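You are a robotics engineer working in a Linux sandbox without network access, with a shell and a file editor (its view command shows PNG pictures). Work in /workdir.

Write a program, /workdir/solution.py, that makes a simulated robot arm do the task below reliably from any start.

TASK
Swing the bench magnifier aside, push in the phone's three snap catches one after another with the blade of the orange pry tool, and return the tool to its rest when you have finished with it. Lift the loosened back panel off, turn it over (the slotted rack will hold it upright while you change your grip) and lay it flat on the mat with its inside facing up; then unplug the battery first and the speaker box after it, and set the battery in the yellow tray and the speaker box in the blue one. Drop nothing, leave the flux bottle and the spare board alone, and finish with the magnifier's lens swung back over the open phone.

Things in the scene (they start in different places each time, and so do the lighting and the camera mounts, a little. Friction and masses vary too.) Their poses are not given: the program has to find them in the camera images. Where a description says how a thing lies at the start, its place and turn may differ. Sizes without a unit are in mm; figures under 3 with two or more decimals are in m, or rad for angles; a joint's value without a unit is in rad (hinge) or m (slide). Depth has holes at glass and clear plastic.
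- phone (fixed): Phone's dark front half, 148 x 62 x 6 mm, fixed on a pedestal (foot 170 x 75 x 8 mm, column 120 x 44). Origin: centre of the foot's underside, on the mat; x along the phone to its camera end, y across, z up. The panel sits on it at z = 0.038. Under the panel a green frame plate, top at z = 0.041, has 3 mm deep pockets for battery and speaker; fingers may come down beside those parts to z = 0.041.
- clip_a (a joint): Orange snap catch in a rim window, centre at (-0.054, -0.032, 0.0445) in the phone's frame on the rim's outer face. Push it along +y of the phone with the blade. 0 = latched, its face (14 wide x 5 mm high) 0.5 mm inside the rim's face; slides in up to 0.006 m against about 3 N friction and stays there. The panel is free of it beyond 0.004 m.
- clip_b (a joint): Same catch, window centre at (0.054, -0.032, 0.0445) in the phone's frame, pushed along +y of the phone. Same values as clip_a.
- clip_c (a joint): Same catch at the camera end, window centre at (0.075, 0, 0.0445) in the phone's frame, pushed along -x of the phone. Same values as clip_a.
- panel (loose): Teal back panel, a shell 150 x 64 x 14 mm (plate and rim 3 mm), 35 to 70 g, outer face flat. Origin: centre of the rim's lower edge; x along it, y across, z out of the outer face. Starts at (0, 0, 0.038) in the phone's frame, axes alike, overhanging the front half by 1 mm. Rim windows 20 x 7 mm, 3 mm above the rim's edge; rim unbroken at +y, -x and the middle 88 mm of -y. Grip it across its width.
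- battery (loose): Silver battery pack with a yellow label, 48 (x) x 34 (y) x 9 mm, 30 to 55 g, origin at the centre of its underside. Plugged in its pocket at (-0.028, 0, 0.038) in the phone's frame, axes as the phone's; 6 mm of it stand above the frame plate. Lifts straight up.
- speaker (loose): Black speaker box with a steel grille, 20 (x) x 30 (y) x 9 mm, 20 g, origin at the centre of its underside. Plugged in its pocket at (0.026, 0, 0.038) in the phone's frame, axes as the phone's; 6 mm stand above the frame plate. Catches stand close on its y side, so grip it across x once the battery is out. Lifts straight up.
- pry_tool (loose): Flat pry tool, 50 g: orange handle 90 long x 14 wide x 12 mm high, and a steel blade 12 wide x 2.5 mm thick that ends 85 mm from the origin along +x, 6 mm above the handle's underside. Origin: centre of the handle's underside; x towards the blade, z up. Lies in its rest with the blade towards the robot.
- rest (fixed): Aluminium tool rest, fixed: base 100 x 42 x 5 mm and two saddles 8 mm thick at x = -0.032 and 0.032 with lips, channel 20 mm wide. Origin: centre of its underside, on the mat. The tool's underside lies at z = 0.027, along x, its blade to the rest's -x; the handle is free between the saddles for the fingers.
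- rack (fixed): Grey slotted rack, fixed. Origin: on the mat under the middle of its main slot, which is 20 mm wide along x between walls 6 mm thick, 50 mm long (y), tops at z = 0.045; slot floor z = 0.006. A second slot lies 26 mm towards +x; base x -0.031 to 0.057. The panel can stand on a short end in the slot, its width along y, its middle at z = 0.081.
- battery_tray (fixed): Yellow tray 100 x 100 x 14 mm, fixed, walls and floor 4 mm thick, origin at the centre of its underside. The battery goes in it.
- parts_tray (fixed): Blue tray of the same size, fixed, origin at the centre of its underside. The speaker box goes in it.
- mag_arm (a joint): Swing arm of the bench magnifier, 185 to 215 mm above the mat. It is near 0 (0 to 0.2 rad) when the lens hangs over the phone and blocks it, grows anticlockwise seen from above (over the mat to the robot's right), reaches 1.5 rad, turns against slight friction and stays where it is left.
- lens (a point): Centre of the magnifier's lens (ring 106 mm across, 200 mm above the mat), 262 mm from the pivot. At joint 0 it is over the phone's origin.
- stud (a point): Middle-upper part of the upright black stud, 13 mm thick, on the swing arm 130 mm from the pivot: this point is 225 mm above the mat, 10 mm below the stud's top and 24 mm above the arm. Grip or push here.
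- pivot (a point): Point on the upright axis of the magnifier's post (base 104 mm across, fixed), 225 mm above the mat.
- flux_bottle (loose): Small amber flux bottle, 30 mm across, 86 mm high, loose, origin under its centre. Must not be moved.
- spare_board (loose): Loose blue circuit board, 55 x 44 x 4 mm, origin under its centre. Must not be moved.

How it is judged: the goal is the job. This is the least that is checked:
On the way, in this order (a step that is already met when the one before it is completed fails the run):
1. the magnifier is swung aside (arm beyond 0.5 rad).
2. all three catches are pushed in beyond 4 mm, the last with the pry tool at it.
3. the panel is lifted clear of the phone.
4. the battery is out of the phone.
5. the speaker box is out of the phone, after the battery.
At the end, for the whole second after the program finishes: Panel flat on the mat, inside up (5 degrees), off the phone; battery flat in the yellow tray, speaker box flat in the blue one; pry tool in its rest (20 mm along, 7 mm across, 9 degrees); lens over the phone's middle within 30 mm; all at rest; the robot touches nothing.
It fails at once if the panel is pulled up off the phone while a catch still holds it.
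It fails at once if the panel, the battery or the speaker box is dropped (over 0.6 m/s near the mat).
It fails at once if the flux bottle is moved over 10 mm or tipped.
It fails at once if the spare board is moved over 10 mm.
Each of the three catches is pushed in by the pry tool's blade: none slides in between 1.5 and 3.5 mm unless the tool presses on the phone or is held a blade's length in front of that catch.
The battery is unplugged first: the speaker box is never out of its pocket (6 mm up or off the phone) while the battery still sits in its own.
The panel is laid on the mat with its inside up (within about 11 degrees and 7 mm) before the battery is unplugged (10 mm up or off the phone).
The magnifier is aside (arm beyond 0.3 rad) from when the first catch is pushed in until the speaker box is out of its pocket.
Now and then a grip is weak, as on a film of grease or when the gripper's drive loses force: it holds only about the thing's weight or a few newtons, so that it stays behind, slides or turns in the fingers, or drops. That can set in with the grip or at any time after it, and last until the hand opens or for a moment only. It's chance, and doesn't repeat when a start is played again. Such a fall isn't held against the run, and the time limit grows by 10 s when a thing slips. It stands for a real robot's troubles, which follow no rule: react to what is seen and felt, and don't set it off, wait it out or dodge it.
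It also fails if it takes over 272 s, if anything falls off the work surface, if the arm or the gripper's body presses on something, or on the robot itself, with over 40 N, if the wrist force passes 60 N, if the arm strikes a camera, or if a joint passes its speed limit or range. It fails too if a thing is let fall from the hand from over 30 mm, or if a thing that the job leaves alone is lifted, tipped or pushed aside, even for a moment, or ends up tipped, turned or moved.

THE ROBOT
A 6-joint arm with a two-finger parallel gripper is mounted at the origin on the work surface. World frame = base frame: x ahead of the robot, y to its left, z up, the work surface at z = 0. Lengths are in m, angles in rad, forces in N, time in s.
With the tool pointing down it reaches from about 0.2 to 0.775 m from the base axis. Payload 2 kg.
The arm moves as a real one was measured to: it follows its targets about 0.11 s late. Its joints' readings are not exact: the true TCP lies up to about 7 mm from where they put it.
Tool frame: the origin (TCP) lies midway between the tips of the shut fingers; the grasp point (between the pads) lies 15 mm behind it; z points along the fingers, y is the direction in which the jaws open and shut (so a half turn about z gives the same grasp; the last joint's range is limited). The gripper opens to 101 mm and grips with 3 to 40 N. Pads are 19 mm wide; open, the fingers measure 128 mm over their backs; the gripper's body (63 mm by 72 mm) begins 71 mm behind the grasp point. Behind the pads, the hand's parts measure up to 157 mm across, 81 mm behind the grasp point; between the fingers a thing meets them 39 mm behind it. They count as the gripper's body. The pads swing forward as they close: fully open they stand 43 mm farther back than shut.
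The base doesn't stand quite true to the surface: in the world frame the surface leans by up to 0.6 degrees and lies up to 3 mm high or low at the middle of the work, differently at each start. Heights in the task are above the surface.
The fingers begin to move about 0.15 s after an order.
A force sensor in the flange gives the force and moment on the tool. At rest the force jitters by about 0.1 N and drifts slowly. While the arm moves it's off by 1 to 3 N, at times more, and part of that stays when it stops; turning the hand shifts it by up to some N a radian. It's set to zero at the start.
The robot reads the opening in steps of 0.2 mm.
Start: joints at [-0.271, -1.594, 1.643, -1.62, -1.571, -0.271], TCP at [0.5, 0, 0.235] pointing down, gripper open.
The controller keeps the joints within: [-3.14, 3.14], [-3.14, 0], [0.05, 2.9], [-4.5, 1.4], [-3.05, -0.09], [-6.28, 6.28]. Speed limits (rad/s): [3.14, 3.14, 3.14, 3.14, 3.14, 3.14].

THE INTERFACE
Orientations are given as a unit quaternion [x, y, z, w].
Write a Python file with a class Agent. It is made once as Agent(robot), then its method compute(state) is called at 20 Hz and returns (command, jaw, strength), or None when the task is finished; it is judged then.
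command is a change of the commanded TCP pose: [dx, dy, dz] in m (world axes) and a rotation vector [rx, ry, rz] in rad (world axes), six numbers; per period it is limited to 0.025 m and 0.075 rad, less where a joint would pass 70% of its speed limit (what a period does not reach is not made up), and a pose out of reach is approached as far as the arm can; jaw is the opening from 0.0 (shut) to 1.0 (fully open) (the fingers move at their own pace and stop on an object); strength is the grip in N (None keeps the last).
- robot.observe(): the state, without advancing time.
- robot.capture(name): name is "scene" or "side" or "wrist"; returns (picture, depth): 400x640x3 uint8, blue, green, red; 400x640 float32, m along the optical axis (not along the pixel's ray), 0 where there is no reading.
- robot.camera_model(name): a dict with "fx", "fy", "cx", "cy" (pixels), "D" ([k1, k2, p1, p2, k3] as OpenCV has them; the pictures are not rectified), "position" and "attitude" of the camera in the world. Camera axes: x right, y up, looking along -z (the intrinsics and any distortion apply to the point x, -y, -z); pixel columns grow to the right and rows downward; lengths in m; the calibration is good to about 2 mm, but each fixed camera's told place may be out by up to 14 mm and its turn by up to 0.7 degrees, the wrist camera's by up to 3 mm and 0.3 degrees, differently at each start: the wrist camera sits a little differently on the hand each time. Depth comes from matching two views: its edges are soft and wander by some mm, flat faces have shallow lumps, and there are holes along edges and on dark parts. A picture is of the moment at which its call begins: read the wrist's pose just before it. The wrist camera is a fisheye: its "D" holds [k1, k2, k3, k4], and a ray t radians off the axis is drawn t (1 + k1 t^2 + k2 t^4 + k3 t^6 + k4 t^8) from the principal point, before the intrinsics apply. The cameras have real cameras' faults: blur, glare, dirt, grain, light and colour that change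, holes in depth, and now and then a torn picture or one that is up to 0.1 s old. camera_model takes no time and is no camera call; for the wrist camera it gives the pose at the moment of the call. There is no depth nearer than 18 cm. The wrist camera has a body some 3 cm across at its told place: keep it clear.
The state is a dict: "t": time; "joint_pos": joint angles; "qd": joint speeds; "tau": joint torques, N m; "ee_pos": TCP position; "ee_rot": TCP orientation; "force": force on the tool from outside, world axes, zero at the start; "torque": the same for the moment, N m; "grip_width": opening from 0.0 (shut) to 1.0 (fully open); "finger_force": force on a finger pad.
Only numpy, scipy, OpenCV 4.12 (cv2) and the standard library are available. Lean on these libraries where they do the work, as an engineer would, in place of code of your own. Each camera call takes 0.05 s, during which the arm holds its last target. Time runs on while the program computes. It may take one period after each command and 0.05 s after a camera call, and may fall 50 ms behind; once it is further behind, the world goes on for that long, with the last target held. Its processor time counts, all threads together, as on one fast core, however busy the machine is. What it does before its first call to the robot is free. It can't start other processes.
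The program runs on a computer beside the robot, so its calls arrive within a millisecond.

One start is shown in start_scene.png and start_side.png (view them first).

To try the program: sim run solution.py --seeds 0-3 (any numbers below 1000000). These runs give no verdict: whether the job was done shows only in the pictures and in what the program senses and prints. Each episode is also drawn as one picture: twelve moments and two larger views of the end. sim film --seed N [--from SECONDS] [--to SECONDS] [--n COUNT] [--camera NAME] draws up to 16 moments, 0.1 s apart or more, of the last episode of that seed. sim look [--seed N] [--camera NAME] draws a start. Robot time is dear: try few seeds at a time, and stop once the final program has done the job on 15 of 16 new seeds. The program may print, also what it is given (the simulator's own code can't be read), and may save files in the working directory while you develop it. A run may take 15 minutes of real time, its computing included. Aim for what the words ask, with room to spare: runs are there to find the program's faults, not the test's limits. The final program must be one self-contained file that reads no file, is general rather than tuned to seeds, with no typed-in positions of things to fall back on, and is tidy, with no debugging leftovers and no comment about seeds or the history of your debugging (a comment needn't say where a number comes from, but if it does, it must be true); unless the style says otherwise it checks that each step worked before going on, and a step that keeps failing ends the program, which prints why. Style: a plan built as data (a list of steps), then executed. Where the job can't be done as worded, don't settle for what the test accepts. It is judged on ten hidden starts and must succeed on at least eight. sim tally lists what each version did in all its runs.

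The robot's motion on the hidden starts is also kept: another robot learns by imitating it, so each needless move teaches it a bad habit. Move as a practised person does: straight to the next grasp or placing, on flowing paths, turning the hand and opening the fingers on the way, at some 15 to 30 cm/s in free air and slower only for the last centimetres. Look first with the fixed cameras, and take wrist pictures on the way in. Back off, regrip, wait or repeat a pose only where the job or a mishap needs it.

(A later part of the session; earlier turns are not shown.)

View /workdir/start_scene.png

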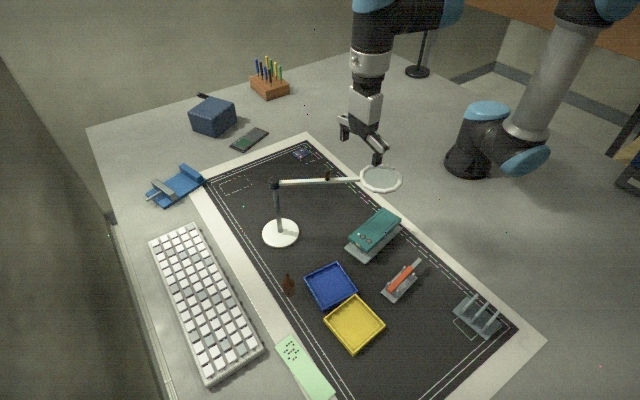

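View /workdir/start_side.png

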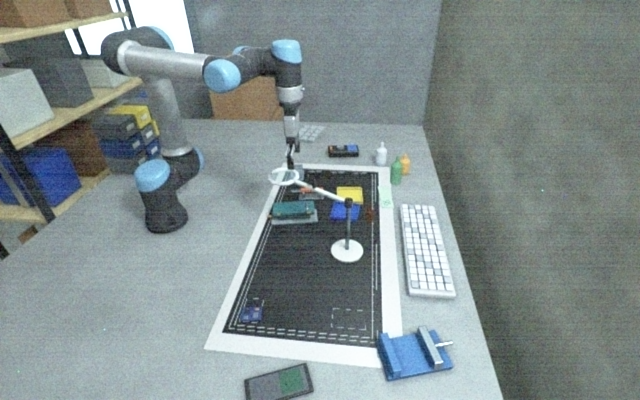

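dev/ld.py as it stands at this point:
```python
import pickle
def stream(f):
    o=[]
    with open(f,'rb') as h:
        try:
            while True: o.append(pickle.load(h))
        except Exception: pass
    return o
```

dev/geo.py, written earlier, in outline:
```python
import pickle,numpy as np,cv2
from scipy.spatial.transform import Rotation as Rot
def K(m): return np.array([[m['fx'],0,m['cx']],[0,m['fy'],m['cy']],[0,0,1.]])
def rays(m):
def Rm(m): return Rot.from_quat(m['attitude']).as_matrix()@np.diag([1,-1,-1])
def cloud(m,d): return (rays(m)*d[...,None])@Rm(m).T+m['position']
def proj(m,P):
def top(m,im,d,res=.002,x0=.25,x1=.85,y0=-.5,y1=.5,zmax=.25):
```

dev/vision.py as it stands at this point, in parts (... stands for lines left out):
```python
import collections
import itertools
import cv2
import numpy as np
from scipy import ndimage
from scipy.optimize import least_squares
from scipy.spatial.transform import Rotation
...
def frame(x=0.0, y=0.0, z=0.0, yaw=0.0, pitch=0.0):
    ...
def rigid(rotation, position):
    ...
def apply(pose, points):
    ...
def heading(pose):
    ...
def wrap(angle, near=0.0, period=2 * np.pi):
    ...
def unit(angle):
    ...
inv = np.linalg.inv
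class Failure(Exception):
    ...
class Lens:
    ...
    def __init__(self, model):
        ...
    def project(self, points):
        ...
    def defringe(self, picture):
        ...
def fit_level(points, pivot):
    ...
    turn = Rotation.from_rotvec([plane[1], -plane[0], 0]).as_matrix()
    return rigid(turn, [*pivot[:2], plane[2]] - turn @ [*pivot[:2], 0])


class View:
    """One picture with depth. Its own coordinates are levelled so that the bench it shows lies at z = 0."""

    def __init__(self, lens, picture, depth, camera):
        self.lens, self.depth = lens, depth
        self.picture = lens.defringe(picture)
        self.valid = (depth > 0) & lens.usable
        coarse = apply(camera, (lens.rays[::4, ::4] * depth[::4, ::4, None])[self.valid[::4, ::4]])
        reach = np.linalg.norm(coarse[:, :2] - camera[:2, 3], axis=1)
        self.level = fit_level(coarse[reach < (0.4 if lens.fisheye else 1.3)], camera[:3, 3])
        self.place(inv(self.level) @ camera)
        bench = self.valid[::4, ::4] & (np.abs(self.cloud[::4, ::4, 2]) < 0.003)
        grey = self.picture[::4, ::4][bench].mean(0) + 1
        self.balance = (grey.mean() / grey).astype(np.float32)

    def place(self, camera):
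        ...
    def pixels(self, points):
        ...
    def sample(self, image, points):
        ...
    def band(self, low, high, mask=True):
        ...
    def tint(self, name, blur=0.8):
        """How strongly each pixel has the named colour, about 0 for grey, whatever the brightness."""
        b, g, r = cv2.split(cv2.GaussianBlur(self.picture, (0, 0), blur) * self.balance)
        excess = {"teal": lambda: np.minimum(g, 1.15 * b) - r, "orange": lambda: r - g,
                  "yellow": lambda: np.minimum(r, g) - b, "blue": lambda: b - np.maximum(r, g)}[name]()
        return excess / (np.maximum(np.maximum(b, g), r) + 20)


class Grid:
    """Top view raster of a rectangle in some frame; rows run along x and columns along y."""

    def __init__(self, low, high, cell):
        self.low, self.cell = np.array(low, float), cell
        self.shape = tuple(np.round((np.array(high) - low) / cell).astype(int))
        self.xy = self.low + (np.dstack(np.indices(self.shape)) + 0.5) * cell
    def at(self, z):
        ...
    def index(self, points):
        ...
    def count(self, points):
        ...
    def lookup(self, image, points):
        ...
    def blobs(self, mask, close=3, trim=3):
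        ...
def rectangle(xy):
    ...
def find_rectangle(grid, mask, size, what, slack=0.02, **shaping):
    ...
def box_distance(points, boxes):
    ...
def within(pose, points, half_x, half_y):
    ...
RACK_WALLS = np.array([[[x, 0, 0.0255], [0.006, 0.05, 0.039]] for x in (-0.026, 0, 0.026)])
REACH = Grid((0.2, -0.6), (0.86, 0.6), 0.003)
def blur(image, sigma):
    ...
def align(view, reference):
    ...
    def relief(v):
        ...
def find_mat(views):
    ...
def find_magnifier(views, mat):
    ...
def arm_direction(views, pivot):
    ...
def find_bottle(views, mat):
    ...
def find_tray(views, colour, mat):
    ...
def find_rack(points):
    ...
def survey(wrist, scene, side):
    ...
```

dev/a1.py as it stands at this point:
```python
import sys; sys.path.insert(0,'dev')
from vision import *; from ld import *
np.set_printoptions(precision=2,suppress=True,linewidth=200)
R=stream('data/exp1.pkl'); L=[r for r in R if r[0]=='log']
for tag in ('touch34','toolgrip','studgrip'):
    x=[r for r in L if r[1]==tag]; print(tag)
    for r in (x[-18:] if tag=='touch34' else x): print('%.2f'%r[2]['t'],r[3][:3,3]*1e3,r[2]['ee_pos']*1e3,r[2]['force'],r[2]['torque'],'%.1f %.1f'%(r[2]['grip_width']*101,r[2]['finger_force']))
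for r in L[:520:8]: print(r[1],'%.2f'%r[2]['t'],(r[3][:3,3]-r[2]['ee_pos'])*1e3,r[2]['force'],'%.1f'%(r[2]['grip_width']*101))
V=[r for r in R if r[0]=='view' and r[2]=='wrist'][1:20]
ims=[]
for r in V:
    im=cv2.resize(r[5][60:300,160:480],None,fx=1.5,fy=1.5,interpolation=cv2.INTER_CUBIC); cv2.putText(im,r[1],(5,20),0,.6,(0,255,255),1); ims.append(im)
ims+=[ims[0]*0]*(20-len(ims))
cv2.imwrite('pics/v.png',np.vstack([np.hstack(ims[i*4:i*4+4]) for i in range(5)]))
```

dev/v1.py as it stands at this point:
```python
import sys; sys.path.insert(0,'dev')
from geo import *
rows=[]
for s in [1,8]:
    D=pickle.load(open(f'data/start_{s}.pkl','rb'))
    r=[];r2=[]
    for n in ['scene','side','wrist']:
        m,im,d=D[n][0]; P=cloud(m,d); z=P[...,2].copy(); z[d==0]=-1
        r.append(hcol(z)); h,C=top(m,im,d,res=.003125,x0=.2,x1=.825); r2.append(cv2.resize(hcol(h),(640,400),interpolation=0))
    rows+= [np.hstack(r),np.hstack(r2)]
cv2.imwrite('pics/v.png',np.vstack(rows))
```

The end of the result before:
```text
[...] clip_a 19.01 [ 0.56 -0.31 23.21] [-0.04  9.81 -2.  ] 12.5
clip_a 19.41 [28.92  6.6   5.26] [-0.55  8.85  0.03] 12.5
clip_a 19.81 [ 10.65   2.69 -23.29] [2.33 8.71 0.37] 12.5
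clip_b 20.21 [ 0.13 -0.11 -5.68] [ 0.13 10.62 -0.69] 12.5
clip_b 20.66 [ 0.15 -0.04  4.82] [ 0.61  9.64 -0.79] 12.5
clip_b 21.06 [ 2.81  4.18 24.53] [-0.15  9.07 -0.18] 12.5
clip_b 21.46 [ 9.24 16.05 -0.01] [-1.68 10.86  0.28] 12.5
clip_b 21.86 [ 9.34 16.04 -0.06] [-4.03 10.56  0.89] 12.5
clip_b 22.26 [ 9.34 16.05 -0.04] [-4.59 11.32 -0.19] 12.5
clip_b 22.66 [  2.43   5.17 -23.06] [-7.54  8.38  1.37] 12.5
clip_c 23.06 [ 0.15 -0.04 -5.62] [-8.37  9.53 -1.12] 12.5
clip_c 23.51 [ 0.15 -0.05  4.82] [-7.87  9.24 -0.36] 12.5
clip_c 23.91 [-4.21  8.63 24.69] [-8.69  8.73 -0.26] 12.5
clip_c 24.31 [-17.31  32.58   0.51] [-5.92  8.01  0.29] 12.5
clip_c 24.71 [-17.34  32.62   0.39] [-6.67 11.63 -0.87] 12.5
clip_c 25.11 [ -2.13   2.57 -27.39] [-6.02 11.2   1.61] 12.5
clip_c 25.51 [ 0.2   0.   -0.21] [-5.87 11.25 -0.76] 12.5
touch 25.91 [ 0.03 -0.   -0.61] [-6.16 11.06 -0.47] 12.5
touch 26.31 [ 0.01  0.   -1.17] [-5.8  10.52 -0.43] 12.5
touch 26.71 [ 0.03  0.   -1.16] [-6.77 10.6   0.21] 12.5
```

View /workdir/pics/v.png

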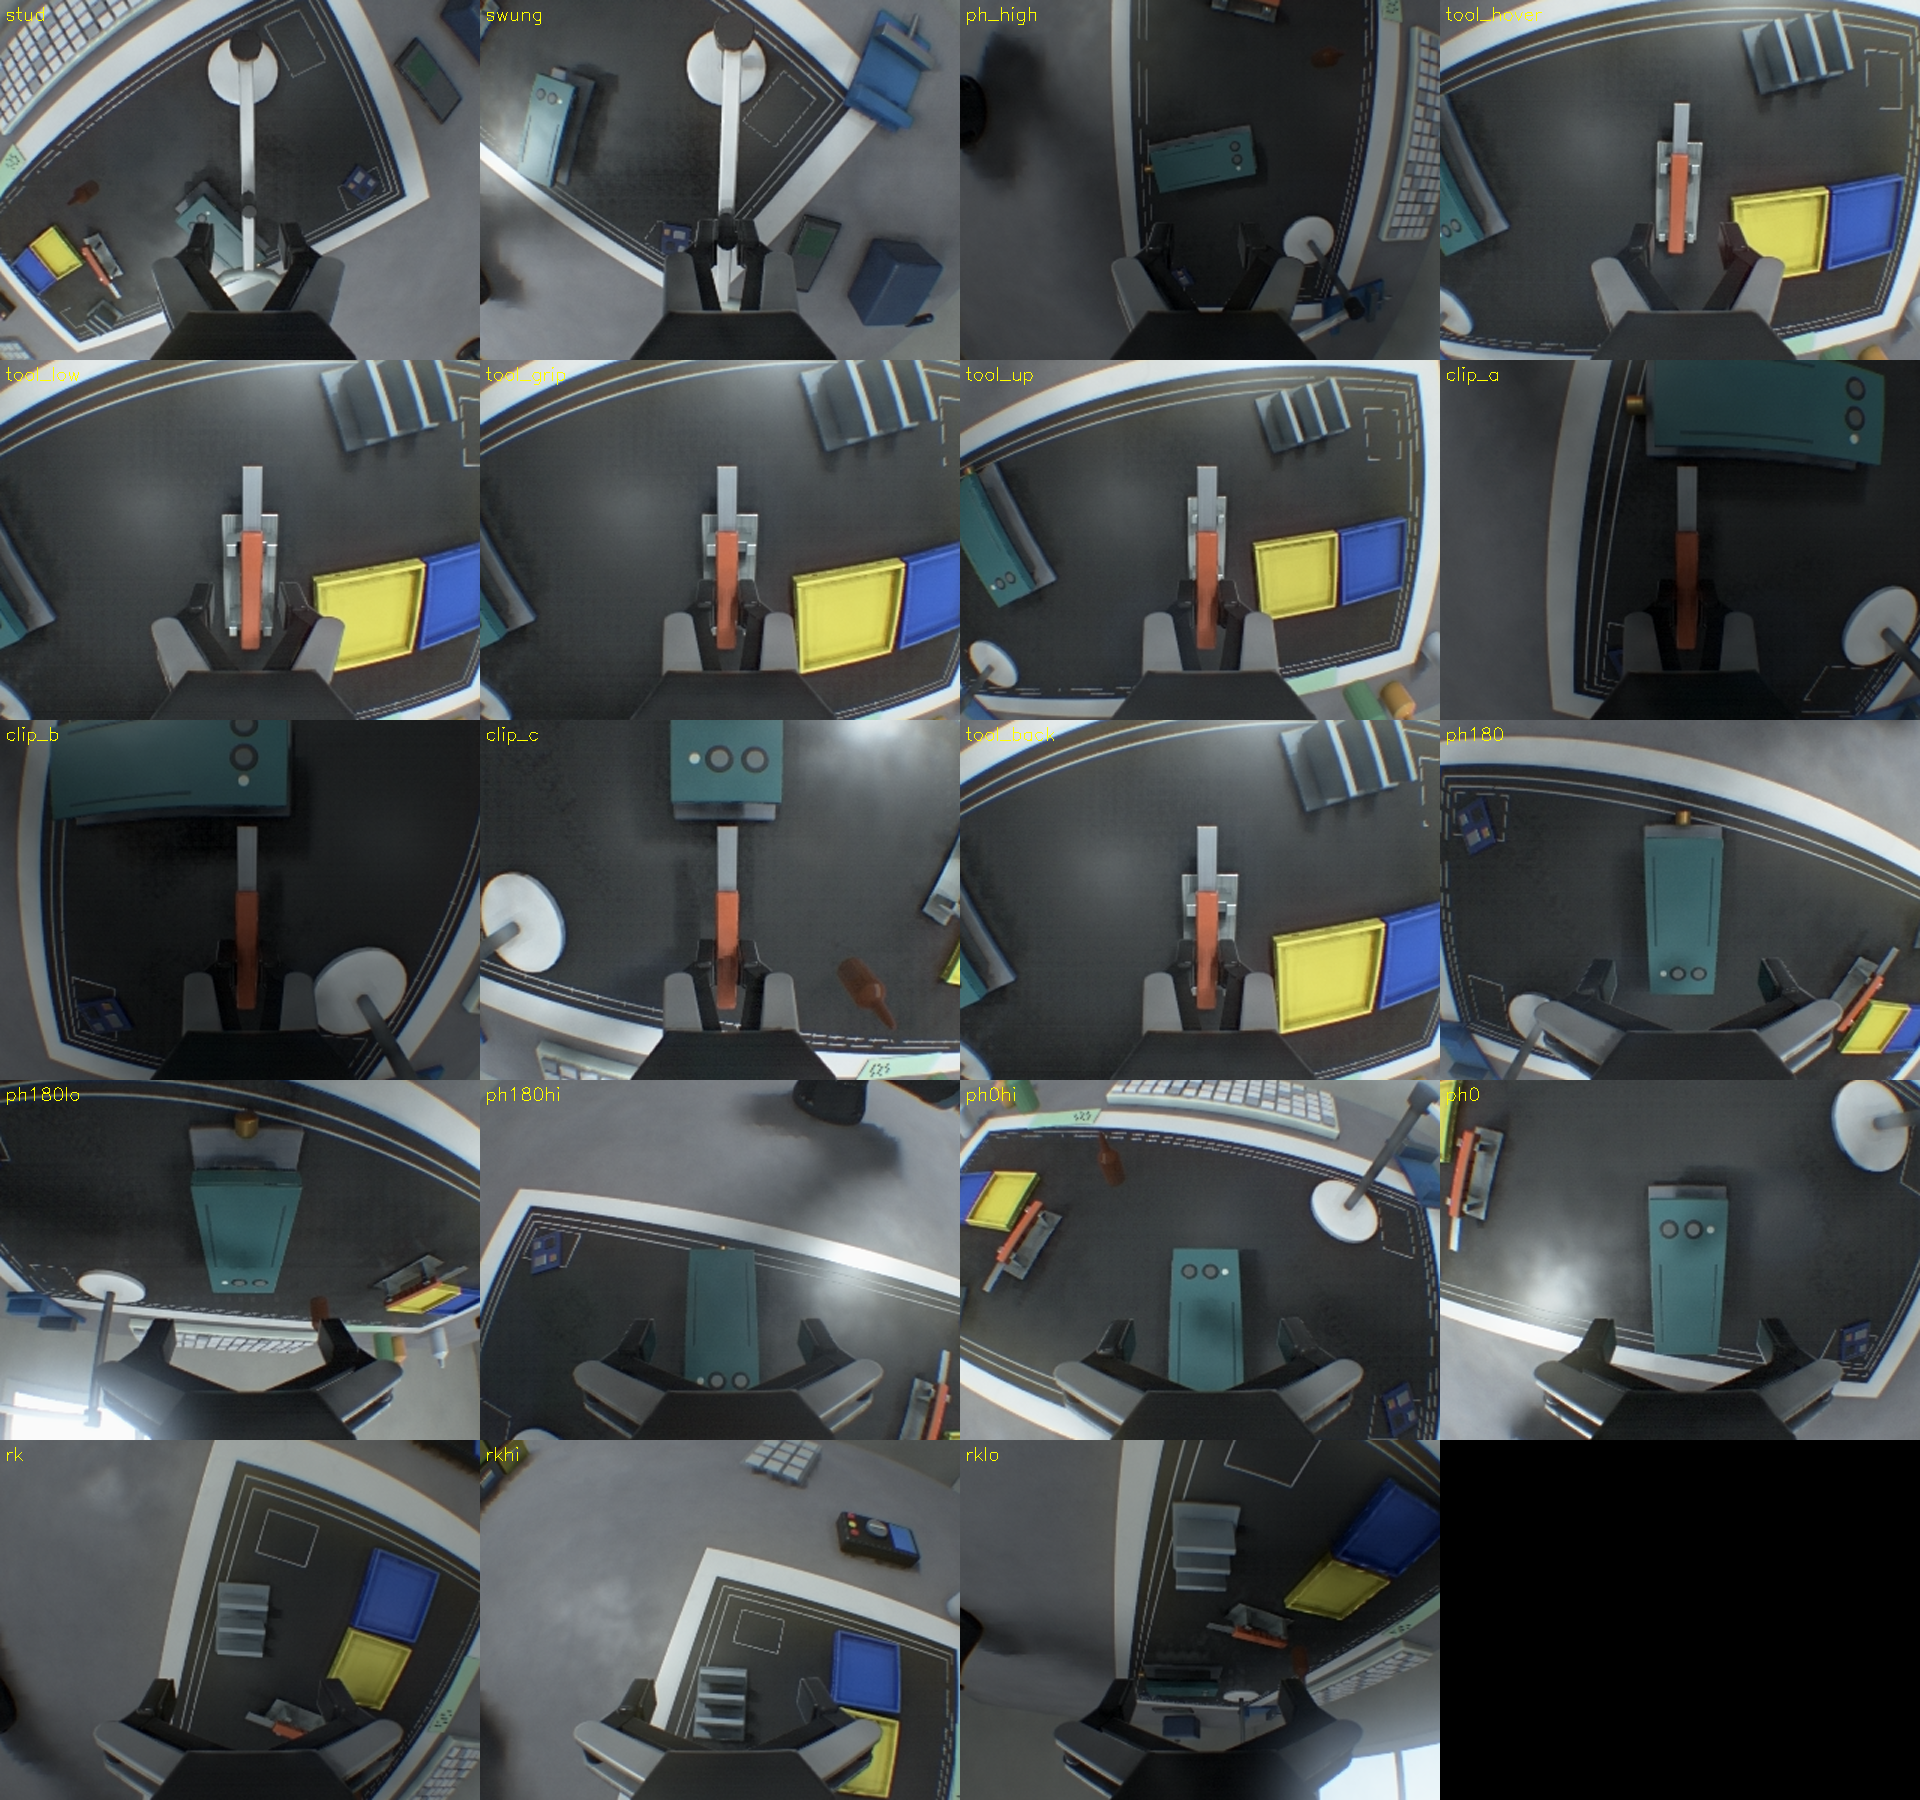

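```bash
cd /workdir; cat > dev/fit.py <<'E'


# ----------------------------------------------------------------------------- close looks

PLANAR = (0, 1, 5)


def nudge(pose, values, axes):
    """Pose moved in its own frame; axes 0 to 2 are shifts and 3 to 5 are turns."""
    twist = np.zeros(6)
    twist[list(axes)] = values
    return pose @ rigid(Rotation.from_rotvec(twist[3:]).as_matrix(), twist[:3])


def silhouette(box, eye):
    """Points along the outline of a box (centre, size) seen from eye, with the direction of their edges."""
    centre, size = box
    points, tangents = [], []
    for along in range(3):
        a, b = (along + 1) % 3, (along + 2) % 3
        for sa, sb in itertools.product((-1, 1), repeat=2):
            if (sa * (eye[a] - centre[a]) > size[a] / 2) == (sb * (eye[b] - centre[b]) > size[b] / 2):
                continue
            edge = np.zeros((max(3, int(size[along] / 0.003)), 3))
            edge[:, along] = np.linspace(-1, 1, len(edge)) * max(size[along] / 2 - 0.003, 0)
            edge[:, a], edge[:, b] = sa * size[a] / 2, sb * size[b] / 2
            points.append(centre + edge)
            tangents.append(np.tile(np.eye(3)[along], (len(edge), 1)))
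    return np.vstack(points), np.vstack(tangents)


def fit_outline(view, pose, box, colour, axes=PLANAR, searches=(10, 4, 2)):
    """Refine the pose of a coloured box on its outline in the picture.

    Returns the pose and the share of the outline that lies on an edge of that colour.
    """
    strength, tint = view.excess(colour), view.tint(colour)
    for search in searches:
        points, tangents = silhouette(box, apply(inv(pose), view.camera[:3, 3]))
        seen = view.pixels(apply(pose, points))
        along = view.pixels(apply(pose, points + 0.001 * tangents)) - seen
        normals = along[:, ::-1] * (1, -1) / (np.linalg.norm(along, axis=1, keepdims=True) + 1e-9)
        normals *= np.sign(((seen - view.pixels(apply(pose, box[:1]))) * normals).sum(1))[:, None]
        steps = np.arange(-search - 1, search + 1.1, 0.25)
        rays = (seen[:, None] + steps[:, None] * normals[:, None]).astype(np.float32)
        profile = cv2.remap(strength, rays, None, cv2.INTER_LINEAR)
        fall = ndimage.gaussian_filter1d(-profile, 4, axis=1, order=1, mode="nearest")
        peak = fall.argmax(1)
        edges = seen + steps[peak, None] * normals
        inner, outer = (cv2.remap(tint, (edges + side * 2.5 * normals)[None].astype(np.float32), None, cv2.INTER_LINEAR)[0]
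                        for side in (-1, 1))
        good = (inner > 0.08) & (inner - outer > 0.05) & (np.abs(steps[peak]) <= search)
        if good.sum() < 12:
            return pose, 0.0

        def misfit(values):
            moved = view.pixels(apply(nudge(pose, values, axes), points[good]))
            return np.r_[((moved - edges[good]) * normals[good]).sum(1), 30 * values]
        result = least_squares(misfit, np.zeros(len(axes)), loss="cauchy", f_scale=0.25 * search, x_scale=0.001, max_nfev=12)
        pose = nudge(pose, result.x, axes)
    return pose, np.sum(np.abs(result.fun[:good.sum()]) < 1.0) / len(points)


def fit_surface(points, pose, boxes, axes=PLANAR):
    """Refine the pose of a thing made of boxes so that the depth points lie on it; returns it with their share."""
    points = points[::len(points) // 600 + 1]
    if len(points) < 30:
        return pose, 0.0

    def misfit(values):
        return np.r_[box_distance(apply(inv(nudge(pose, values, axes)), points), boxes), 0.03 * values]
    result = least_squares(misfit, np.zeros(len(axes)), loss="cauchy", f_scale=0.0015, x_scale=0.001, max_nfev=20)
    return nudge(pose, result.x, axes), np.mean(np.abs(result.fun) < 0.002)
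E
python3 - <<'E'
s=open('dev/vision.py').read()
a=s.index('    def tint('); b=s.index('class Grid')
s=s[:a]+'''    def excess(self, colour, sigma=0.8):
        """By how many grey levels each pixel leans to the named colour; about 0 for grey."""
        b, g, r = cv2.split(cv2.GaussianBlur(self.picture, (0, 0), sigma) * self.balance)
        return {"teal": lambda: np.minimum(g, 1.15 * b) - r, "orange": lambda: r - g,
                "yellow": lambda: np.minimum(r, g) - b, "blue": lambda: b - np.maximum(r, g)}[colour]()

    def tint(self, colour, sigma=0.8):
        """The excess of a colour as a share of the pixel's brightness."""
        b, g, r = cv2.split(cv2.GaussianBlur(self.picture, (0, 0), sigma))
        return self.excess(colour, sigma) / (cv2.max(cv2.max(b, g), r) + np.float32(20))


'''+s[b:]
open('dev/vision.py','w').write(s)
E
cat > dev/a2.py <<'E'
import sys,time; sys.path.insert(0,'dev')
from ld import *
exec(open('dev/vision.py').read()+open('dev/fit.py').read())
np.set_printoptions(precision=2,suppress=True,linewidth=200)
R=stream('data/exp1.pkl'); f,bench=[r for r in R if r[0]=='survey'][0][1:]
FLIP=np.diag([1.,-1,-1,1]); V=[r for r in R if r[0]=='view' and r[2]=='wrist']; lens=Lens(V[0][4])
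PANEL=np.array([[0,0,.045],[.15,.064,.014]]); HANDLE=np.array([[0,0,.033],[.09,.014,.012]])
g=lambda T:'%.1f %.1f %.1f y%.2f'%(*(T[:3,3]*1e3),np.degrees(heading(T)))
obs=[]
for r in V:
    m=r[4]; t=time.process_time(); cam=rigid(Rotation.from_quat(m['attitude']).as_matrix(),m['position'])@FLIP
    v=View(lens,r[5],r[6],inv(bench)@cam); t1=time.process_time()
    p,q=fit_outline(v,f['phone'],PANEL,'teal',searches=(14,6,3,2)); t2=time.process_time()
    p6,q6=fit_outline(v,p,PANEL,'teal',axes=(0,1,2,5),searches=(2,))
    P=v.band(.044,.06); P=P[within(p,P,.065,.025)]
    P2=v.band(.02,.052); P2=P2[within(f['rack'],P2,.045,.04)]
    rk,rq=fit_surface(P2,f['rack'],RACK_WALLS)
    tl,tq=fit_outline(v,f['tool'],HANDLE,'orange')
    print('%-10s'%r[1],'lev %.2f %.2f'%(np.degrees(-v.level[0,2]),np.degrees(-v.level[1,2])),'| ph',g(v.level@p),'%.2f'%q,'z %.1f'%(p6[2,3]*1e3),'d %.1f'%(np.median(P[:,2])*1e3 if len(P) else 0),'| rk',g(v.level@rk),'%.2f'%rq,len(P2),'| tl',g(v.level@tl),'%.2f'%tq,' t %.0f %.0f'%((t1-t)*1e3,(t2-t1)*1e3))
    obs.append((r[1],r[3]['joint_pos'],cam,v.camera,p,q,rk,rq,len(P2),r[3]))
pickle.dump(obs,open('data/obs1.pkl','wb'))
E
python3 dev/a2.py
```

```text
           lev 0.01 -0.00 | ph 482.9 -108.8 -0.0 y12.19 0.97 z -2.6 d 52.6 | rk 426.4 267.1 -0.0 y101.28 0.82 466 | tl 548.9 144.4 -0.0 y-11.29 0.89  t 15 55
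stud       lev -0.23 0.32 | ph 486.2 -104.2 1.9 y12.42 0.55 z -11.1 d 51.9 | rk 430.5 269.3 4.2 y99.57 0.62 217 | tl 551.8 147.9 3.1 y-12.23 0.95  t 11 54
swung      lev -0.19 0.36 | ph 483.0 -102.5 2.6 y9.02 0.35 z -6.6 d 51.8 | rk 428.8 267.6 5.1 y100.74 0.53 227 | tl 551.0 149.1 3.9 y-12.46 0.82  t 12 53
ph_high    lev 0.27 -0.05 | ph 483.0 -111.5 -0.2 y11.92 0.99 z 0.5 d 53.1 | rk 425.0 263.4 -0.8 y100.41 0.76 508 | tl 548.1 142.0 -0.1 y-10.91 0.96  t 13 45
tool_hover lev 0.13 -0.35 | ph 482.6 -116.1 1.6 y12.09 0.99 z 0.2 d 52.3 | rk 426.0 260.7 -0.8 y100.80 0.90 619 | tl 548.9 136.3 0.2 y-10.61 0.97  t 15 46
tool_low   lev 0.01 -0.35 | ph 482.3 -115.8 2.1 y11.88 0.98 z 0.3 d 52.0 | rk 426.5 265.5 -0.3 y105.00 0.00 0 | tl 549.3 136.0 0.5 y-10.51 0.95  t 14 47
tool_grip  lev -0.01 -0.36 | ph 482.3 -115.7 2.1 y11.89 0.99 z 0.4 d 52.0 | rk 426.5 265.5 -0.3 y105.00 0.00 0 | tl 549.0 133.1 0.5 y-10.78 0.95  t 12 48
tool_up    lev 0.38 -0.37 | ph 482.9 -116.5 1.1 y12.23 0.99 z 0.3 d 52.7 | rk 426.0 260.2 -1.7 y100.56 0.90 1126 | tl 575.0 134.3 0.1 y-10.51 0.50  t 14 45
clip_a     lev 0.38 0.11 | ph 485.2 -110.1 1.2 y11.92 0.97 z -1.5 d 0.0 | rk 426.5 265.5 1.6 y105.00 0.00 0 | tl 550.4 145.8 2.1 y-8.13 0.00  t 12 50
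clip_b     lev 0.19 0.02 | ph 484.4 -109.3 1.4 y11.85 0.89 z -1.6 d 0.0 | rk 426.5 265.5 1.3 y105.00 0.00 0 | tl 550.4 145.8 1.7 y-8.13 0.00  t 11 52
clip_c     lev -0.07 -0.12 | ph 484.8 -111.7 1.9 y11.97 0.70 z -0.2 d 0.0 | rk 426.5 265.5 1.2 y105.00 0.00 0 | tl 550.4 145.8 1.3 y-8.13 0.00  t 11 44
tool_back  lev 0.00 -0.36 | ph 482.3 -115.6 2.1 y11.82 0.98 z 0.3 d 51.9 | rk 426.5 265.5 -0.3 y105.00 0.00 0 | tl 548.8 133.2 0.5 y-10.73 0.95  t 11 51
ph180      lev 0.65 -0.03 | ph 487.8 -112.9 0.9 y11.94 1.00 z 0.1 d 52.6 | rk 433.5 261.3 0.1 y99.77 0.70 539 | tl 554.4 141.3 1.6 y-10.09 0.61  t 13 43
ph180lo    lev 0.17 0.57 | ph 487.3 -111.3 2.3 y12.10 1.00 z -0.2 d 52.2 | rk 431.9 262.8 5.8 y100.77 0.71 484 | tl 554.8 140.4 5.0 y-8.33 0.71  t 10 42
ph180hi    lev 0.52 -0.56 | ph 487.2 -114.2 0.7 y12.26 0.76 z 1.5 d 52.9 | rk 428.9 259.5 -3.4 y100.32 0.66 563 | tl 551.7 140.8 -1.2 y-10.43 0.59  t 13 47
ph0hi      lev 0.35 0.69 | ph 485.3 -105.6 0.6 y12.14 0.75 z 2.0 d 52.9 | rk 429.0 269.1 4.8 y101.63 0.75 563 | tl 548.6 143.0 4.0 y-10.35 0.61  t 13 46
ph0        lev 0.00 0.08 | ph 484.0 -107.6 1.1 y11.97 0.98 z 0.2 d 52.4 | rk 426.6 267.7 1.6 y101.17 0.67 578 | tl 549.2 144.3 1.4 y-13.67 0.57  t 13 41
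rk         lev 0.18 -0.66 | ph 485.5 -108.0 2.2 y12.26 0.00 z 0.0 d 0.0 | rk 421.1 264.4 -2.3 y100.81 0.70 730 | tl 546.6 133.1 -0.4 y-7.46 0.30  t 14 16
rkhi       lev -0.23 -0.35 | ph 485.5 -108.0 -0.1 y12.26 0.00 z 0.0 d 0.0 | rk 421.4 260.7 -2.1 y101.37 0.85 570 | tl 550.4 145.8 -1.9 y-8.13 0.00  t 13 15
rklo       lev 0.96 -0.49 | ph 482.1 -122.0 3.1 y13.27 0.98 z 0.8 d 52.4 | rk 424.9 265.3 -1.2 y100.77 0.80 1499 | tl 548.0 127.2 2.1 y-12.84 0.71  t 13 50
touch0     lev -0.14 -0.12 | ph 484.9 -111.8 2.3 y11.86 0.73 z -0.3 d 0.0 | rk 426.5 265.5 1.6 y105.00 0.00 0 | tl 549.9 135.2 1.6 y-10.88 0.64  t 12 36
touch20    lev -0.13 -0.13 | ph 485.0 -111.8 2.2 y11.82 0.75 z -0.2 d 0.0 | rk 426.5 265.5 1.5 y105.00 0.00 0 | tl 549.8 135.2 1.5 y-10.61 0.63  t 11 43
touch34    lev -0.11 -0.14 | ph 485.0 -111.8 2.2 y11.89 0.75 z -0.1 d 0.0 | rk 426.5 265.5 1.4 y105.00 0.00 0 | tl 550.0 135.3 1.5 y-10.91 0.66  t 12 40
touch50    lev -0.11 -0.14 | ph 485.0 -111.8 2.2 y11.79 0.73 z -0.3 d 0.0 | rk 426.5 265.5 1.4 y105.00 0.00 0 | tl 550.0 135.4 1.5 y-10.72 0.72  t 10 44
touch64    lev -0.18 -0.14 | ph 485.0 -111.8 2.4 y11.91 0.71 z -0.5 d 0.0 | rk 426.5 265.5 1.7 y105.00 0.00 0 | tl 549.9 135.5 1.6 y-10.65 0.89  t 12 41
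touch80    lev -0.25 -0.13 | ph 484.8 -111.7 2.7 y11.76 0.69 z -0.7 d 0.0 | rk 426.5 265.5 2.1 y105.00 0.00 0 | tl 549.8 135.2 1.8 y-11.49 0.84  t 12 41
touch95    lev -0.43 -0.14 | ph 484.5 -111.3 3.4 y11.62 0.47 z -1.4 d 0.0 | rk 426.5 265.5 3.0 y105.00 0.00 0 | tl 549.2 135.1 2.4 y-7.96 0.64  t 11 45
```

```bash
cd /workdir; cat > dev/a3.py <<'E'
import sys,time; sys.path.insert(0,'dev')
from ld import *
from geo import hcol
exec(open('dev/vision.py').read()+open('dev/fit.py').read())
np.set_printoptions(precision=2,suppress=True,linewidth=200)
R=stream('data/exp1.pkl'); f,bench=[r for r in R if r[0]=='survey'][0][1:]
FLIP=np.diag([1.,-1,-1,1]); V=[r for r in R if r[0]=='view' and r[2]=='wrist']; lens=Lens(V[0][4])
ims=[]
for r in V:
  if r[1] in ('','tool_hover','tool_grip','clip_a','clip_c','ph180','ph180lo','rkhi','touch95'):
    m=r[4]; cam=rigid(Rotation.from_quat(m['attitude']).as_matrix(),m['position'])@FLIP
    v=View(lens,r[5],r[6],inv(bench)@cam); z=v.cloud[...,2].copy(); z[~v.valid]=-1; ims.append(hcol(z,-.005,.005))
cv2.imwrite('pics/v.png',np.vstack([np.hstack(ims[i*3:i*3+3]) for i in range(3)]))
obs=pickle.load(open('data/obs1.pkl','rb'))
d=[.1625,0,0,.1333,.0997,.0996+.2334];a=[0,-.425,-.3922,0,0,0];al=[np.pi/2,0,0,np.pi/2,-np.pi/2,0]
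def fk(q):
    T=np.diag([-1.,-1,1,1])
    for i in range(6):
        c,s,ca,sa=np.cos(q[i]),np.sin(q[i]),np.cos(al[i]),np.sin(al[i])
        T=T@np.array([[c,-s*ca,s*sa,a[i]*c],[s,c*ca,-c*sa,a[i]*s],[0,sa,ca,d[i]],[0,0,0,1]])
    return T
for o in obs[::5]: print((fk(o[1])[:3,3]-o[9]['ee_pos'])*1e3)
def res(x,show=False):
    out=[]
    B=nudge(bench,x[12:15],(2,3,4)); PH=nudge(obs[0][4],x[15:18],PLANAR); RK=nudge(obs[0][6],x[18:21],PLANAR)
    for tag,q,cam,vc,p,pq,rk,rq,n,st in obs[:20]:
        c=inv(B)@nudge(fk(q+x[:6])@inv(fk(q))@cam,x[6:12],range(6))
        E=c@inv(vc); r=[apply(E,vc[:3,3]*[1,1,0])[2]*1e3/.5,E[0,2]*57/.15,E[1,2]*57/.15]
        e=inv(PH)@E@p; w=pq>.7; r+=[w*e[0,3]*1e3/.5,w*e[1,3]*1e3/.5,w*heading(e)*57/.2]
        e=inv(RK)@E@rk; w=rq>.65; r+=[w*e[0,3]*1e3/1,w*e[1,3]*1e3/2,w*heading(e)*57/1]
        if show: print('%-10s'%tag,np.array(r)*[.5,.15,.15,.5,.5,.2,1,2,1])
        out+=r
    return np.r_[out,x[:6]/.01,x[6:9]/.002,x[9:12]/.004]
s=least_squares(res,np.zeros(21),x_scale=.001); res(s.x,True); print(np.degrees(s.x[:6]),s.x[6:9]*1e3,np.degrees(s.x[9:12]), s.x[12]*1e3)
c=obs[0][2]; print('mount in world',c[:3,:3]@s.x[6:9]*1e3)
E
python3 dev/a3.py
```

View /workdir/pics/v.png

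```text
[-0.28 -0.65 -0.01]
[-0.12 -0.7  -0.11]
[-0.32 -0.63 -0.08]
[-0.98 -0.35 -0.36]
[-0.34 -0.62 -0.1 ]
[-0.34 -0.62 -0.11]
           [ 0.22 -0.02 -0.04 -0.27  0.16  0.14 -0.41  0.58  0.54]
stud       [-0.68  0.31 -0.14 -0.    0.    0.   -0.    0.   -0.  ]
swung      [-0.9   0.32 -0.17 -0.    0.   -0.   -0.    0.   -0.  ]
ph_high    [-0.39 -0.17  0.03  0.28  0.78 -0.13 -0.51  1.66 -0.33]
tool_hover [ 0.28  0.    0.02 -0.1  -0.29  0.04 -0.01  0.34  0.06]
tool_low   [ 0.54  0.12  0.03 -0.1  -0.09 -0.17  0.   -0.    0.  ]
tool_grip  [ 0.51  0.14  0.04 -0.07 -0.02 -0.16  0.   -0.    0.  ]
tool_up    [-0.23 -0.25  0.05  0.03 -0.66  0.18 -0.4   0.57 -0.17]
clip_a     [-0.15 -0.16  0.03  0.49  0.94 -0.13  0.    0.    0.  ]
clip_b     [-0.02 -0.04  0.03  0.31  1.47 -0.2   0.    0.    0.  ]
clip_c     [ 0.27  0.24  0.07 -0.    0.   -0.    0.    0.    0.  ]
tool_back  [ 0.53  0.13  0.04 -0.06  0.12 -0.23  0.   -0.    0.  ]
ph180      [-0.15 -0.44  0.08  0.98  0.43 -0.11 -2.3  -2.5  -0.97]
ph180lo    [ 1.33  0.18  0.19 -1.02 -0.54 -0.09 -3.25 -0.34 -0.12]
ph180hi    [-0.31 -0.27  0.07  0.18  1.35 -0.01 -1.13  0.98 -0.63]
ph0hi      [-0.14 -0.18  0.07 -0.34 -0.55 -0.08 -2.43 -0.51  0.71]
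ph0        [ 0.55  0.03 -0.01  0.13  0.47 -0.08 -0.66  1.14  0.43]
rk         [-0.33 -0.09  0.09  0.    0.    0.    5.2   0.27  0.08]
rkhi       [-0.96 -0.12  0.01  0.    0.    0.   -1.17 -0.4   0.43]
rklo       [ 0.01 -0.3  -0.23 -0.44 -3.56  1.05  7.07 -1.78 -0.12]
[ 0.   -0.33 -0.61  0.2   0.04 -0.5 ] [ 2.65 -0.42 -0.26] [ 0.09  0.07 -0.11] 0.5629477326556973
mount in world [ 0.49 -2.65  0.07]
```

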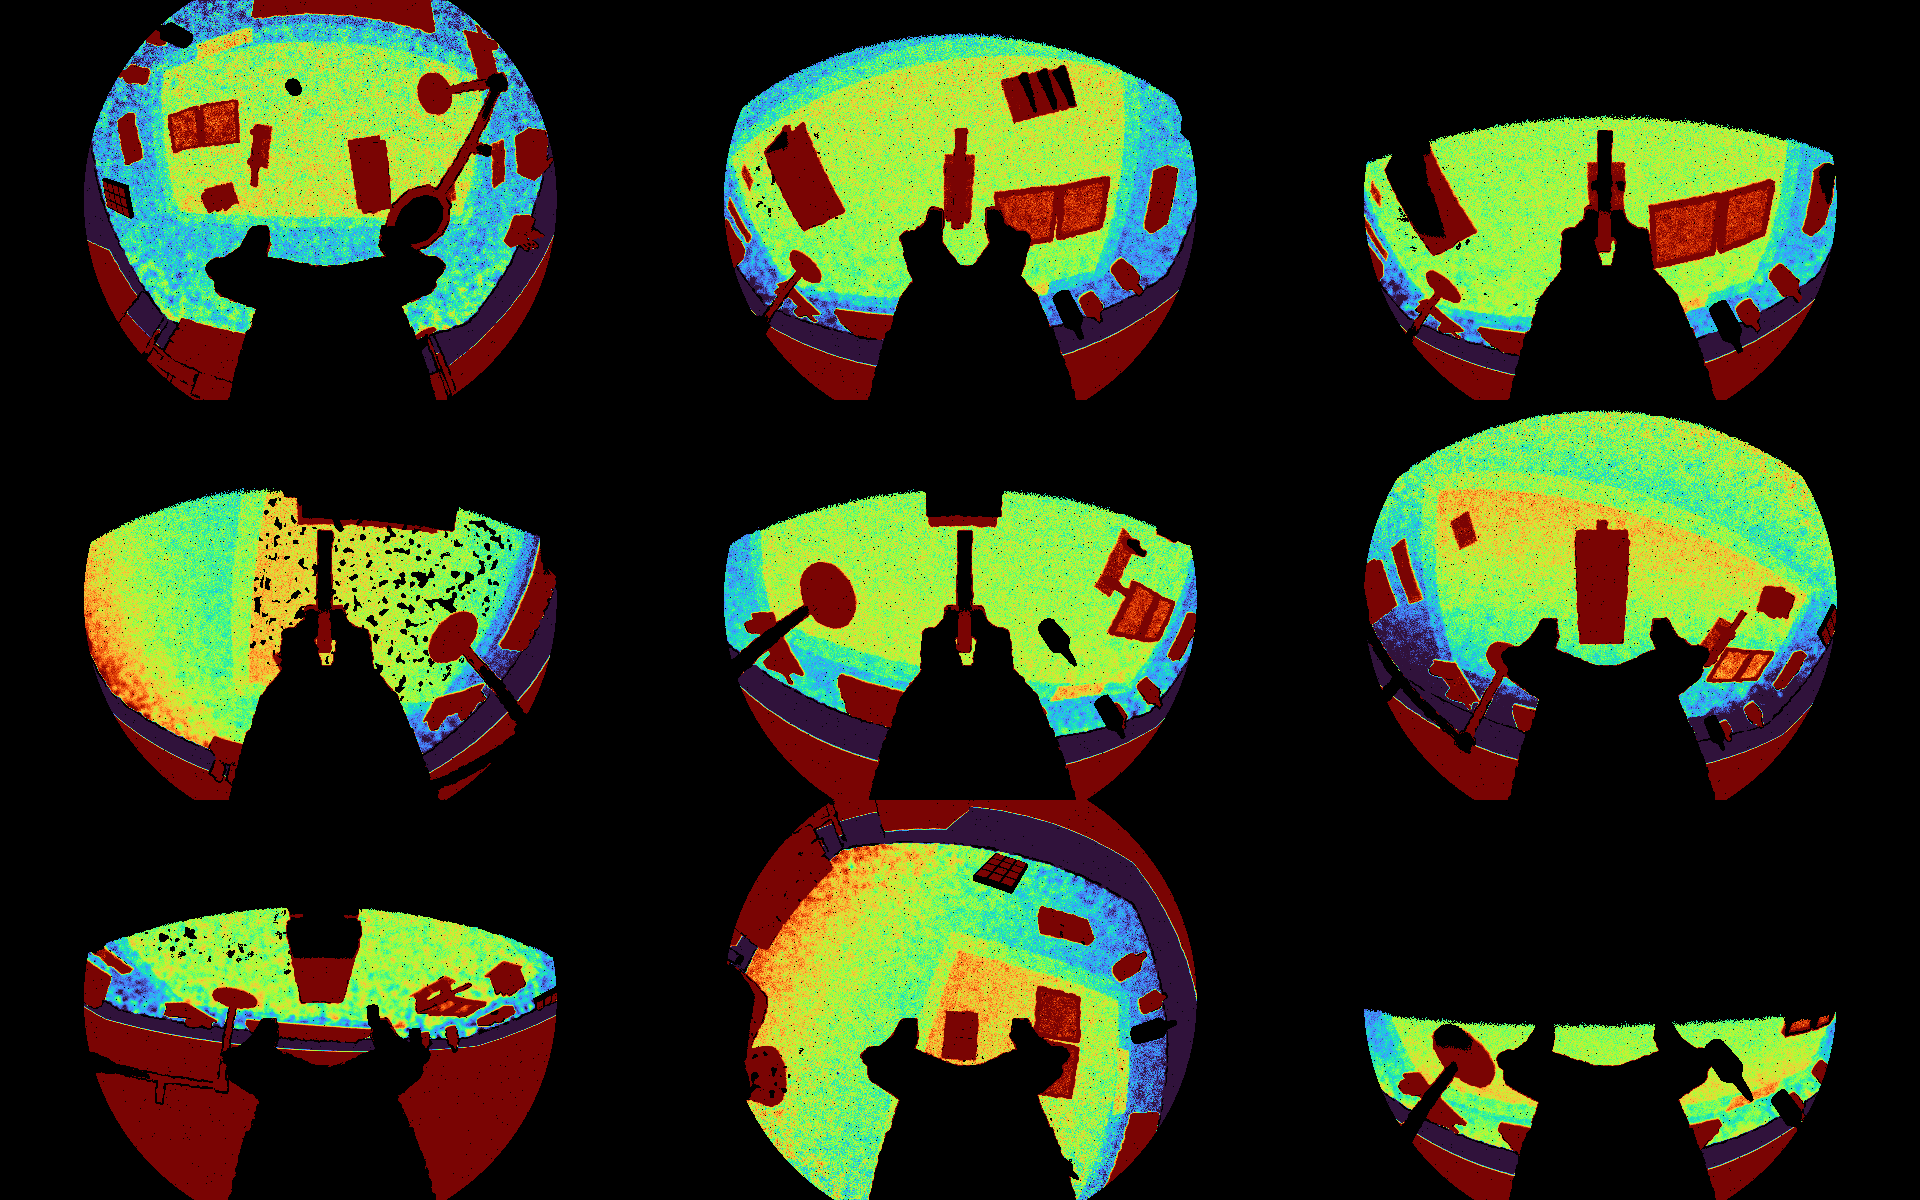

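```bash
cd /workdir; python3 - <<'E'
s=open('dev/vision.py').read()
s=s.replace("def __init__(self, lens, picture, depth, camera):","def __init__(self, lens, picture, depth, camera, on_mat=None):")
s=s.replace("""        self.level = fit_level(coarse[reach < (0.4 if lens.fisheye else 1.3)], camera[:3, 3])""","""        chosen = reach < (0.45 if lens.fisheye else 1.3)
        self.level = fit_level(coarse[chosen & on_mat(coarse) if on_mat else chosen], camera[:3, 3])""")
open('dev/vision.py','w').write(s)
for f in ('a2','a3'):
    s=open(f'dev/{f}.py').read()
    s=s.replace("inv(bench)@cam)","inv(bench)@cam,lambda P:within(frame(.58),P,.19,.41))")
    s=s.replace("    rk,rq=fit_surface(P2,f['rack'],RACK_WALLS)\n","""    rk,rq=max((fit_surface(P2,f['rack']@frame(dx),RACK_WALLS) for dx in (-.008,-.004,0,.004,.008)),key=lambda r:r[1])\n""")
    open(f'dev/{f}.py','w').write(s)
E
python3 dev/a2.py | head -20; python3 dev/a3.py
```

```text
           lev -0.10 -0.02 | ph 482.9 -108.7 0.5 y12.14 0.99 z -3.3 d 52.1 | rk 426.2 267.1 0.5 y101.32 0.81 459 | tl 548.8 144.4 0.3 y-11.17 0.88  t 13 42
stud       lev 0.01 0.11 | ph 486.2 -104.1 1.5 y12.33 0.57 z -11.1 d 52.2 | rk 430.7 269.2 2.2 y99.96 0.64 226 | tl 551.8 148.8 2.0 y-12.34 0.95  t 8 41
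swung      lev 0.02 0.12 | ph 483.0 -102.5 2.2 y8.94 0.38 z -6.3 d 52.2 | rk 430.0 267.6 3.0 y99.48 0.57 235 | tl 550.8 150.1 2.8 y-12.55 0.82  t 11 32
ph_high    lev -0.08 -0.05 | ph 482.7 -111.3 0.8 y11.87 0.97 z -0.7 d 52.2 | rk 424.8 263.5 0.5 y100.12 0.76 493 | tl 547.8 141.8 0.4 y-10.71 0.96  t 9 32
tool_hover lev -0.02 -0.31 | ph 482.4 -115.9 1.8 y11.94 0.99 z -0.1 d 52.2 | rk 425.8 260.8 -0.2 y100.58 0.92 590 | tl 548.8 136.3 0.4 y-10.64 0.97  t 9 29
tool_low   lev 0.02 -0.32 | ph 482.4 -115.9 2.0 y11.93 0.97 z 0.4 d 52.1 | rk 428.6 257.8 -0.1 y105.00 0.00 0 | tl 549.4 136.1 0.6 y-10.49 0.95  t 10 29
tool_grip  lev 0.00 -0.33 | ph 482.4 -115.9 2.0 y11.96 0.99 z 0.5 d 52.1 | rk 428.6 257.8 -0.1 y105.00 0.00 0 | tl 549.1 133.1 0.6 y-10.79 0.95  t 10 38
tool_up    lev -0.02 -0.32 | ph 482.6 -115.9 1.7 y11.89 0.99 z -0.3 d 52.2 | rk 425.8 260.3 -0.4 y100.73 0.93 1093 | tl 575.2 134.2 0.2 y-10.62 0.50  t 9 31
clip_a     lev 0.02 0.03 | ph 484.9 -110.1 1.9 y11.88 0.96 z -2.4 d 0.0 | rk 428.6 257.8 2.0 y105.00 0.00 0 | tl 550.4 145.8 2.0 y-8.13 0.00  t 10 32
clip_b     lev -0.01 -0.06 | ph 484.2 -109.3 1.9 y11.88 0.85 z -2.3 d 0.0 | rk 428.6 257.8 1.6 y105.00 0.00 0 | tl 550.4 145.8 1.7 y-8.13 0.00  t 11 44
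clip_c     lev 0.08 -0.15 | ph 484.9 -111.7 1.6 y11.97 0.71 z -0.0 d 0.0 | rk 428.6 257.8 0.6 y105.00 0.00 0 | tl 550.4 145.8 1.1 y-8.13 0.00  t 12 41
tool_back  lev 0.01 -0.32 | ph 482.4 -115.7 2.0 y11.86 0.99 z 0.4 d 52.0 | rk 428.6 257.8 -0.1 y105.00 0.00 0 | tl 548.9 133.2 0.6 y-10.73 0.95  t 12 44
ph180      lev 0.10 -0.06 | ph 487.5 -112.9 1.3 y11.93 1.00 z 0.1 d 52.2 | rk 433.3 261.3 0.8 y100.51 0.69 532 | tl 554.4 141.7 1.1 y-9.44 0.58  t 12 43
ph180lo    lev 0.14 0.57 | ph 487.2 -111.3 2.3 y12.10 1.00 z -0.2 d 52.2 | rk 431.8 262.8 5.8 y100.76 0.71 484 | tl 554.9 140.3 4.9 y-8.42 0.71  t 8 25
ph180hi    lev 0.14 -0.59 | ph 487.5 -114.1 1.4 y12.22 0.75 z 0.7 d 52.2 | rk 429.9 256.4 -2.6 y108.01 0.65 553 | tl 551.5 140.8 -1.1 y-10.14 0.59  t 9 27
ph0hi      lev -0.00 0.69 | ph 484.8 -105.6 1.4 y12.15 0.75 z 1.0 d 52.2 | rk 428.8 269.1 5.9 y101.65 0.73 552 | tl 548.2 142.6 4.4 y-10.00 0.61  t 9 26
ph0        lev -0.07 0.07 | ph 483.9 -107.6 1.3 y11.95 0.97 z -0.1 d 52.2 | rk 426.5 267.7 1.8 y101.18 0.68 577 | tl 549.1 144.1 1.5 y-13.64 0.57  t 10 27
rk         lev -0.11 -0.43 | ph 485.5 -108.0 1.7 y12.26 0.00 z 0.0 d 0.0 | rk 422.8 259.3 -0.9 y100.93 0.95 713 | tl 546.5 133.3 -0.2 y-7.48 0.32  t 9 11
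rkhi       lev -0.53 -0.29 | ph 485.5 -108.0 0.8 y12.26 0.00 z 0.0 d 0.0 | rk 421.2 260.8 -0.4 y101.30 0.95 546 | tl 550.4 145.8 -1.0 y-8.13 0.00  t 9 12
rklo       lev 0.46 -0.53 | ph 481.5 -120.4 3.7 y12.06 0.99 z 0.1 d 52.0 | rk 423.1 259.1 -0.3 y101.10 0.92 1476 | tl 547.9 126.8 1.9 y-13.19 0.72  t 9 38
[-0.28 -0.65 -0.01]
[-0.12 -0.7  -0.11]
[-0.32 -0.63 -0.08]
[-0.98 -0.35 -0.36]
[-0.34 -0.62 -0.1 ]
[-0.34 -0.62 -0.11]
           [ 0.22 -0.05  0.03 -0.27 -0.09  0.19  0.64  0.65 -0.12]
stud       [-0.19 -0.04  0.07 -0.    0.    0.    0.    0.   -0.  ]
swung      [-0.37 -0.05  0.06 -0.    0.   -0.   -0.    0.   -0.  ]
ph_high    [-0.   -0.01  0.02  0.15  0.58 -0.08  0.6   1.58 -1.32]
tool_hover [ 0.   -0.01 -0.03 -0.05 -0.28 -0.    1.28  0.17 -0.86]
tool_low   [-0.14 -0.05 -0.01  0.17 -0.45 -0.02 -0.   -0.    0.  ]
tool_grip  [-0.15 -0.04 -0.    0.1  -0.39  0.02 -0.   -0.    0.  ]
tool_up    [ 0.01 -0.01 -0.01  0.02 -0.29 -0.05  0.83  0.4  -0.7 ]
clip_a     [ 0.07  0.01  0.06  0.27  0.75 -0.07 -0.    0.    0.  ]
clip_b     [-0.21 -0.03  0.07  0.28  1.31 -0.07 -0.    0.    0.  ]
clip_c     [-0.3  -0.05  0.04 -0.99  1.06  0.02 -0.    0.    0.  ]
tool_back  [-0.14 -0.05 -0.01  0.16 -0.27 -0.08 -0.   -0.    0.  ]
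ph180      [ 0.19 -0.03  0.05  0.84  0.23 -0.01 -1.17 -2.64 -0.93]
ph180lo    [ 0.53  0.05  0.05 -0.8  -0.68  0.05 -1.94 -0.56 -0.79]
ph180hi    [-0.61 -0.04  0.09  0.57  1.03  0.07 -3.32  0.46  6.33]
ph0hi      [ 0.38  0.03 -0.01 -0.63 -0.48 -0.   -0.95 -0.83  0.  ]
ph0        [ 0.25 -0.04  0.03  0.14  0.27  0.    0.59  0.98 -0.26]
rk         [ 0.47 -0.02 -0.08  0.    0.    0.    0.87 -0.71 -0.5 ]
rkhi       [-0.04  0.04 -0.03  0.    0.    0.    0.24 -0.12 -0.34]
rklo       [ 0.   -0.07 -0.1   0.03 -2.3   0.02  2.33  0.64 -0.43]
[ 0.   -0.17 -0.66  0.21 -0.01 -0.45] [ 2.4  -0.49 -0.01] [ 0.08  0.11 -0.08] 2.182212148466105
mount in world [ 0.45 -2.4  -0.18]
```

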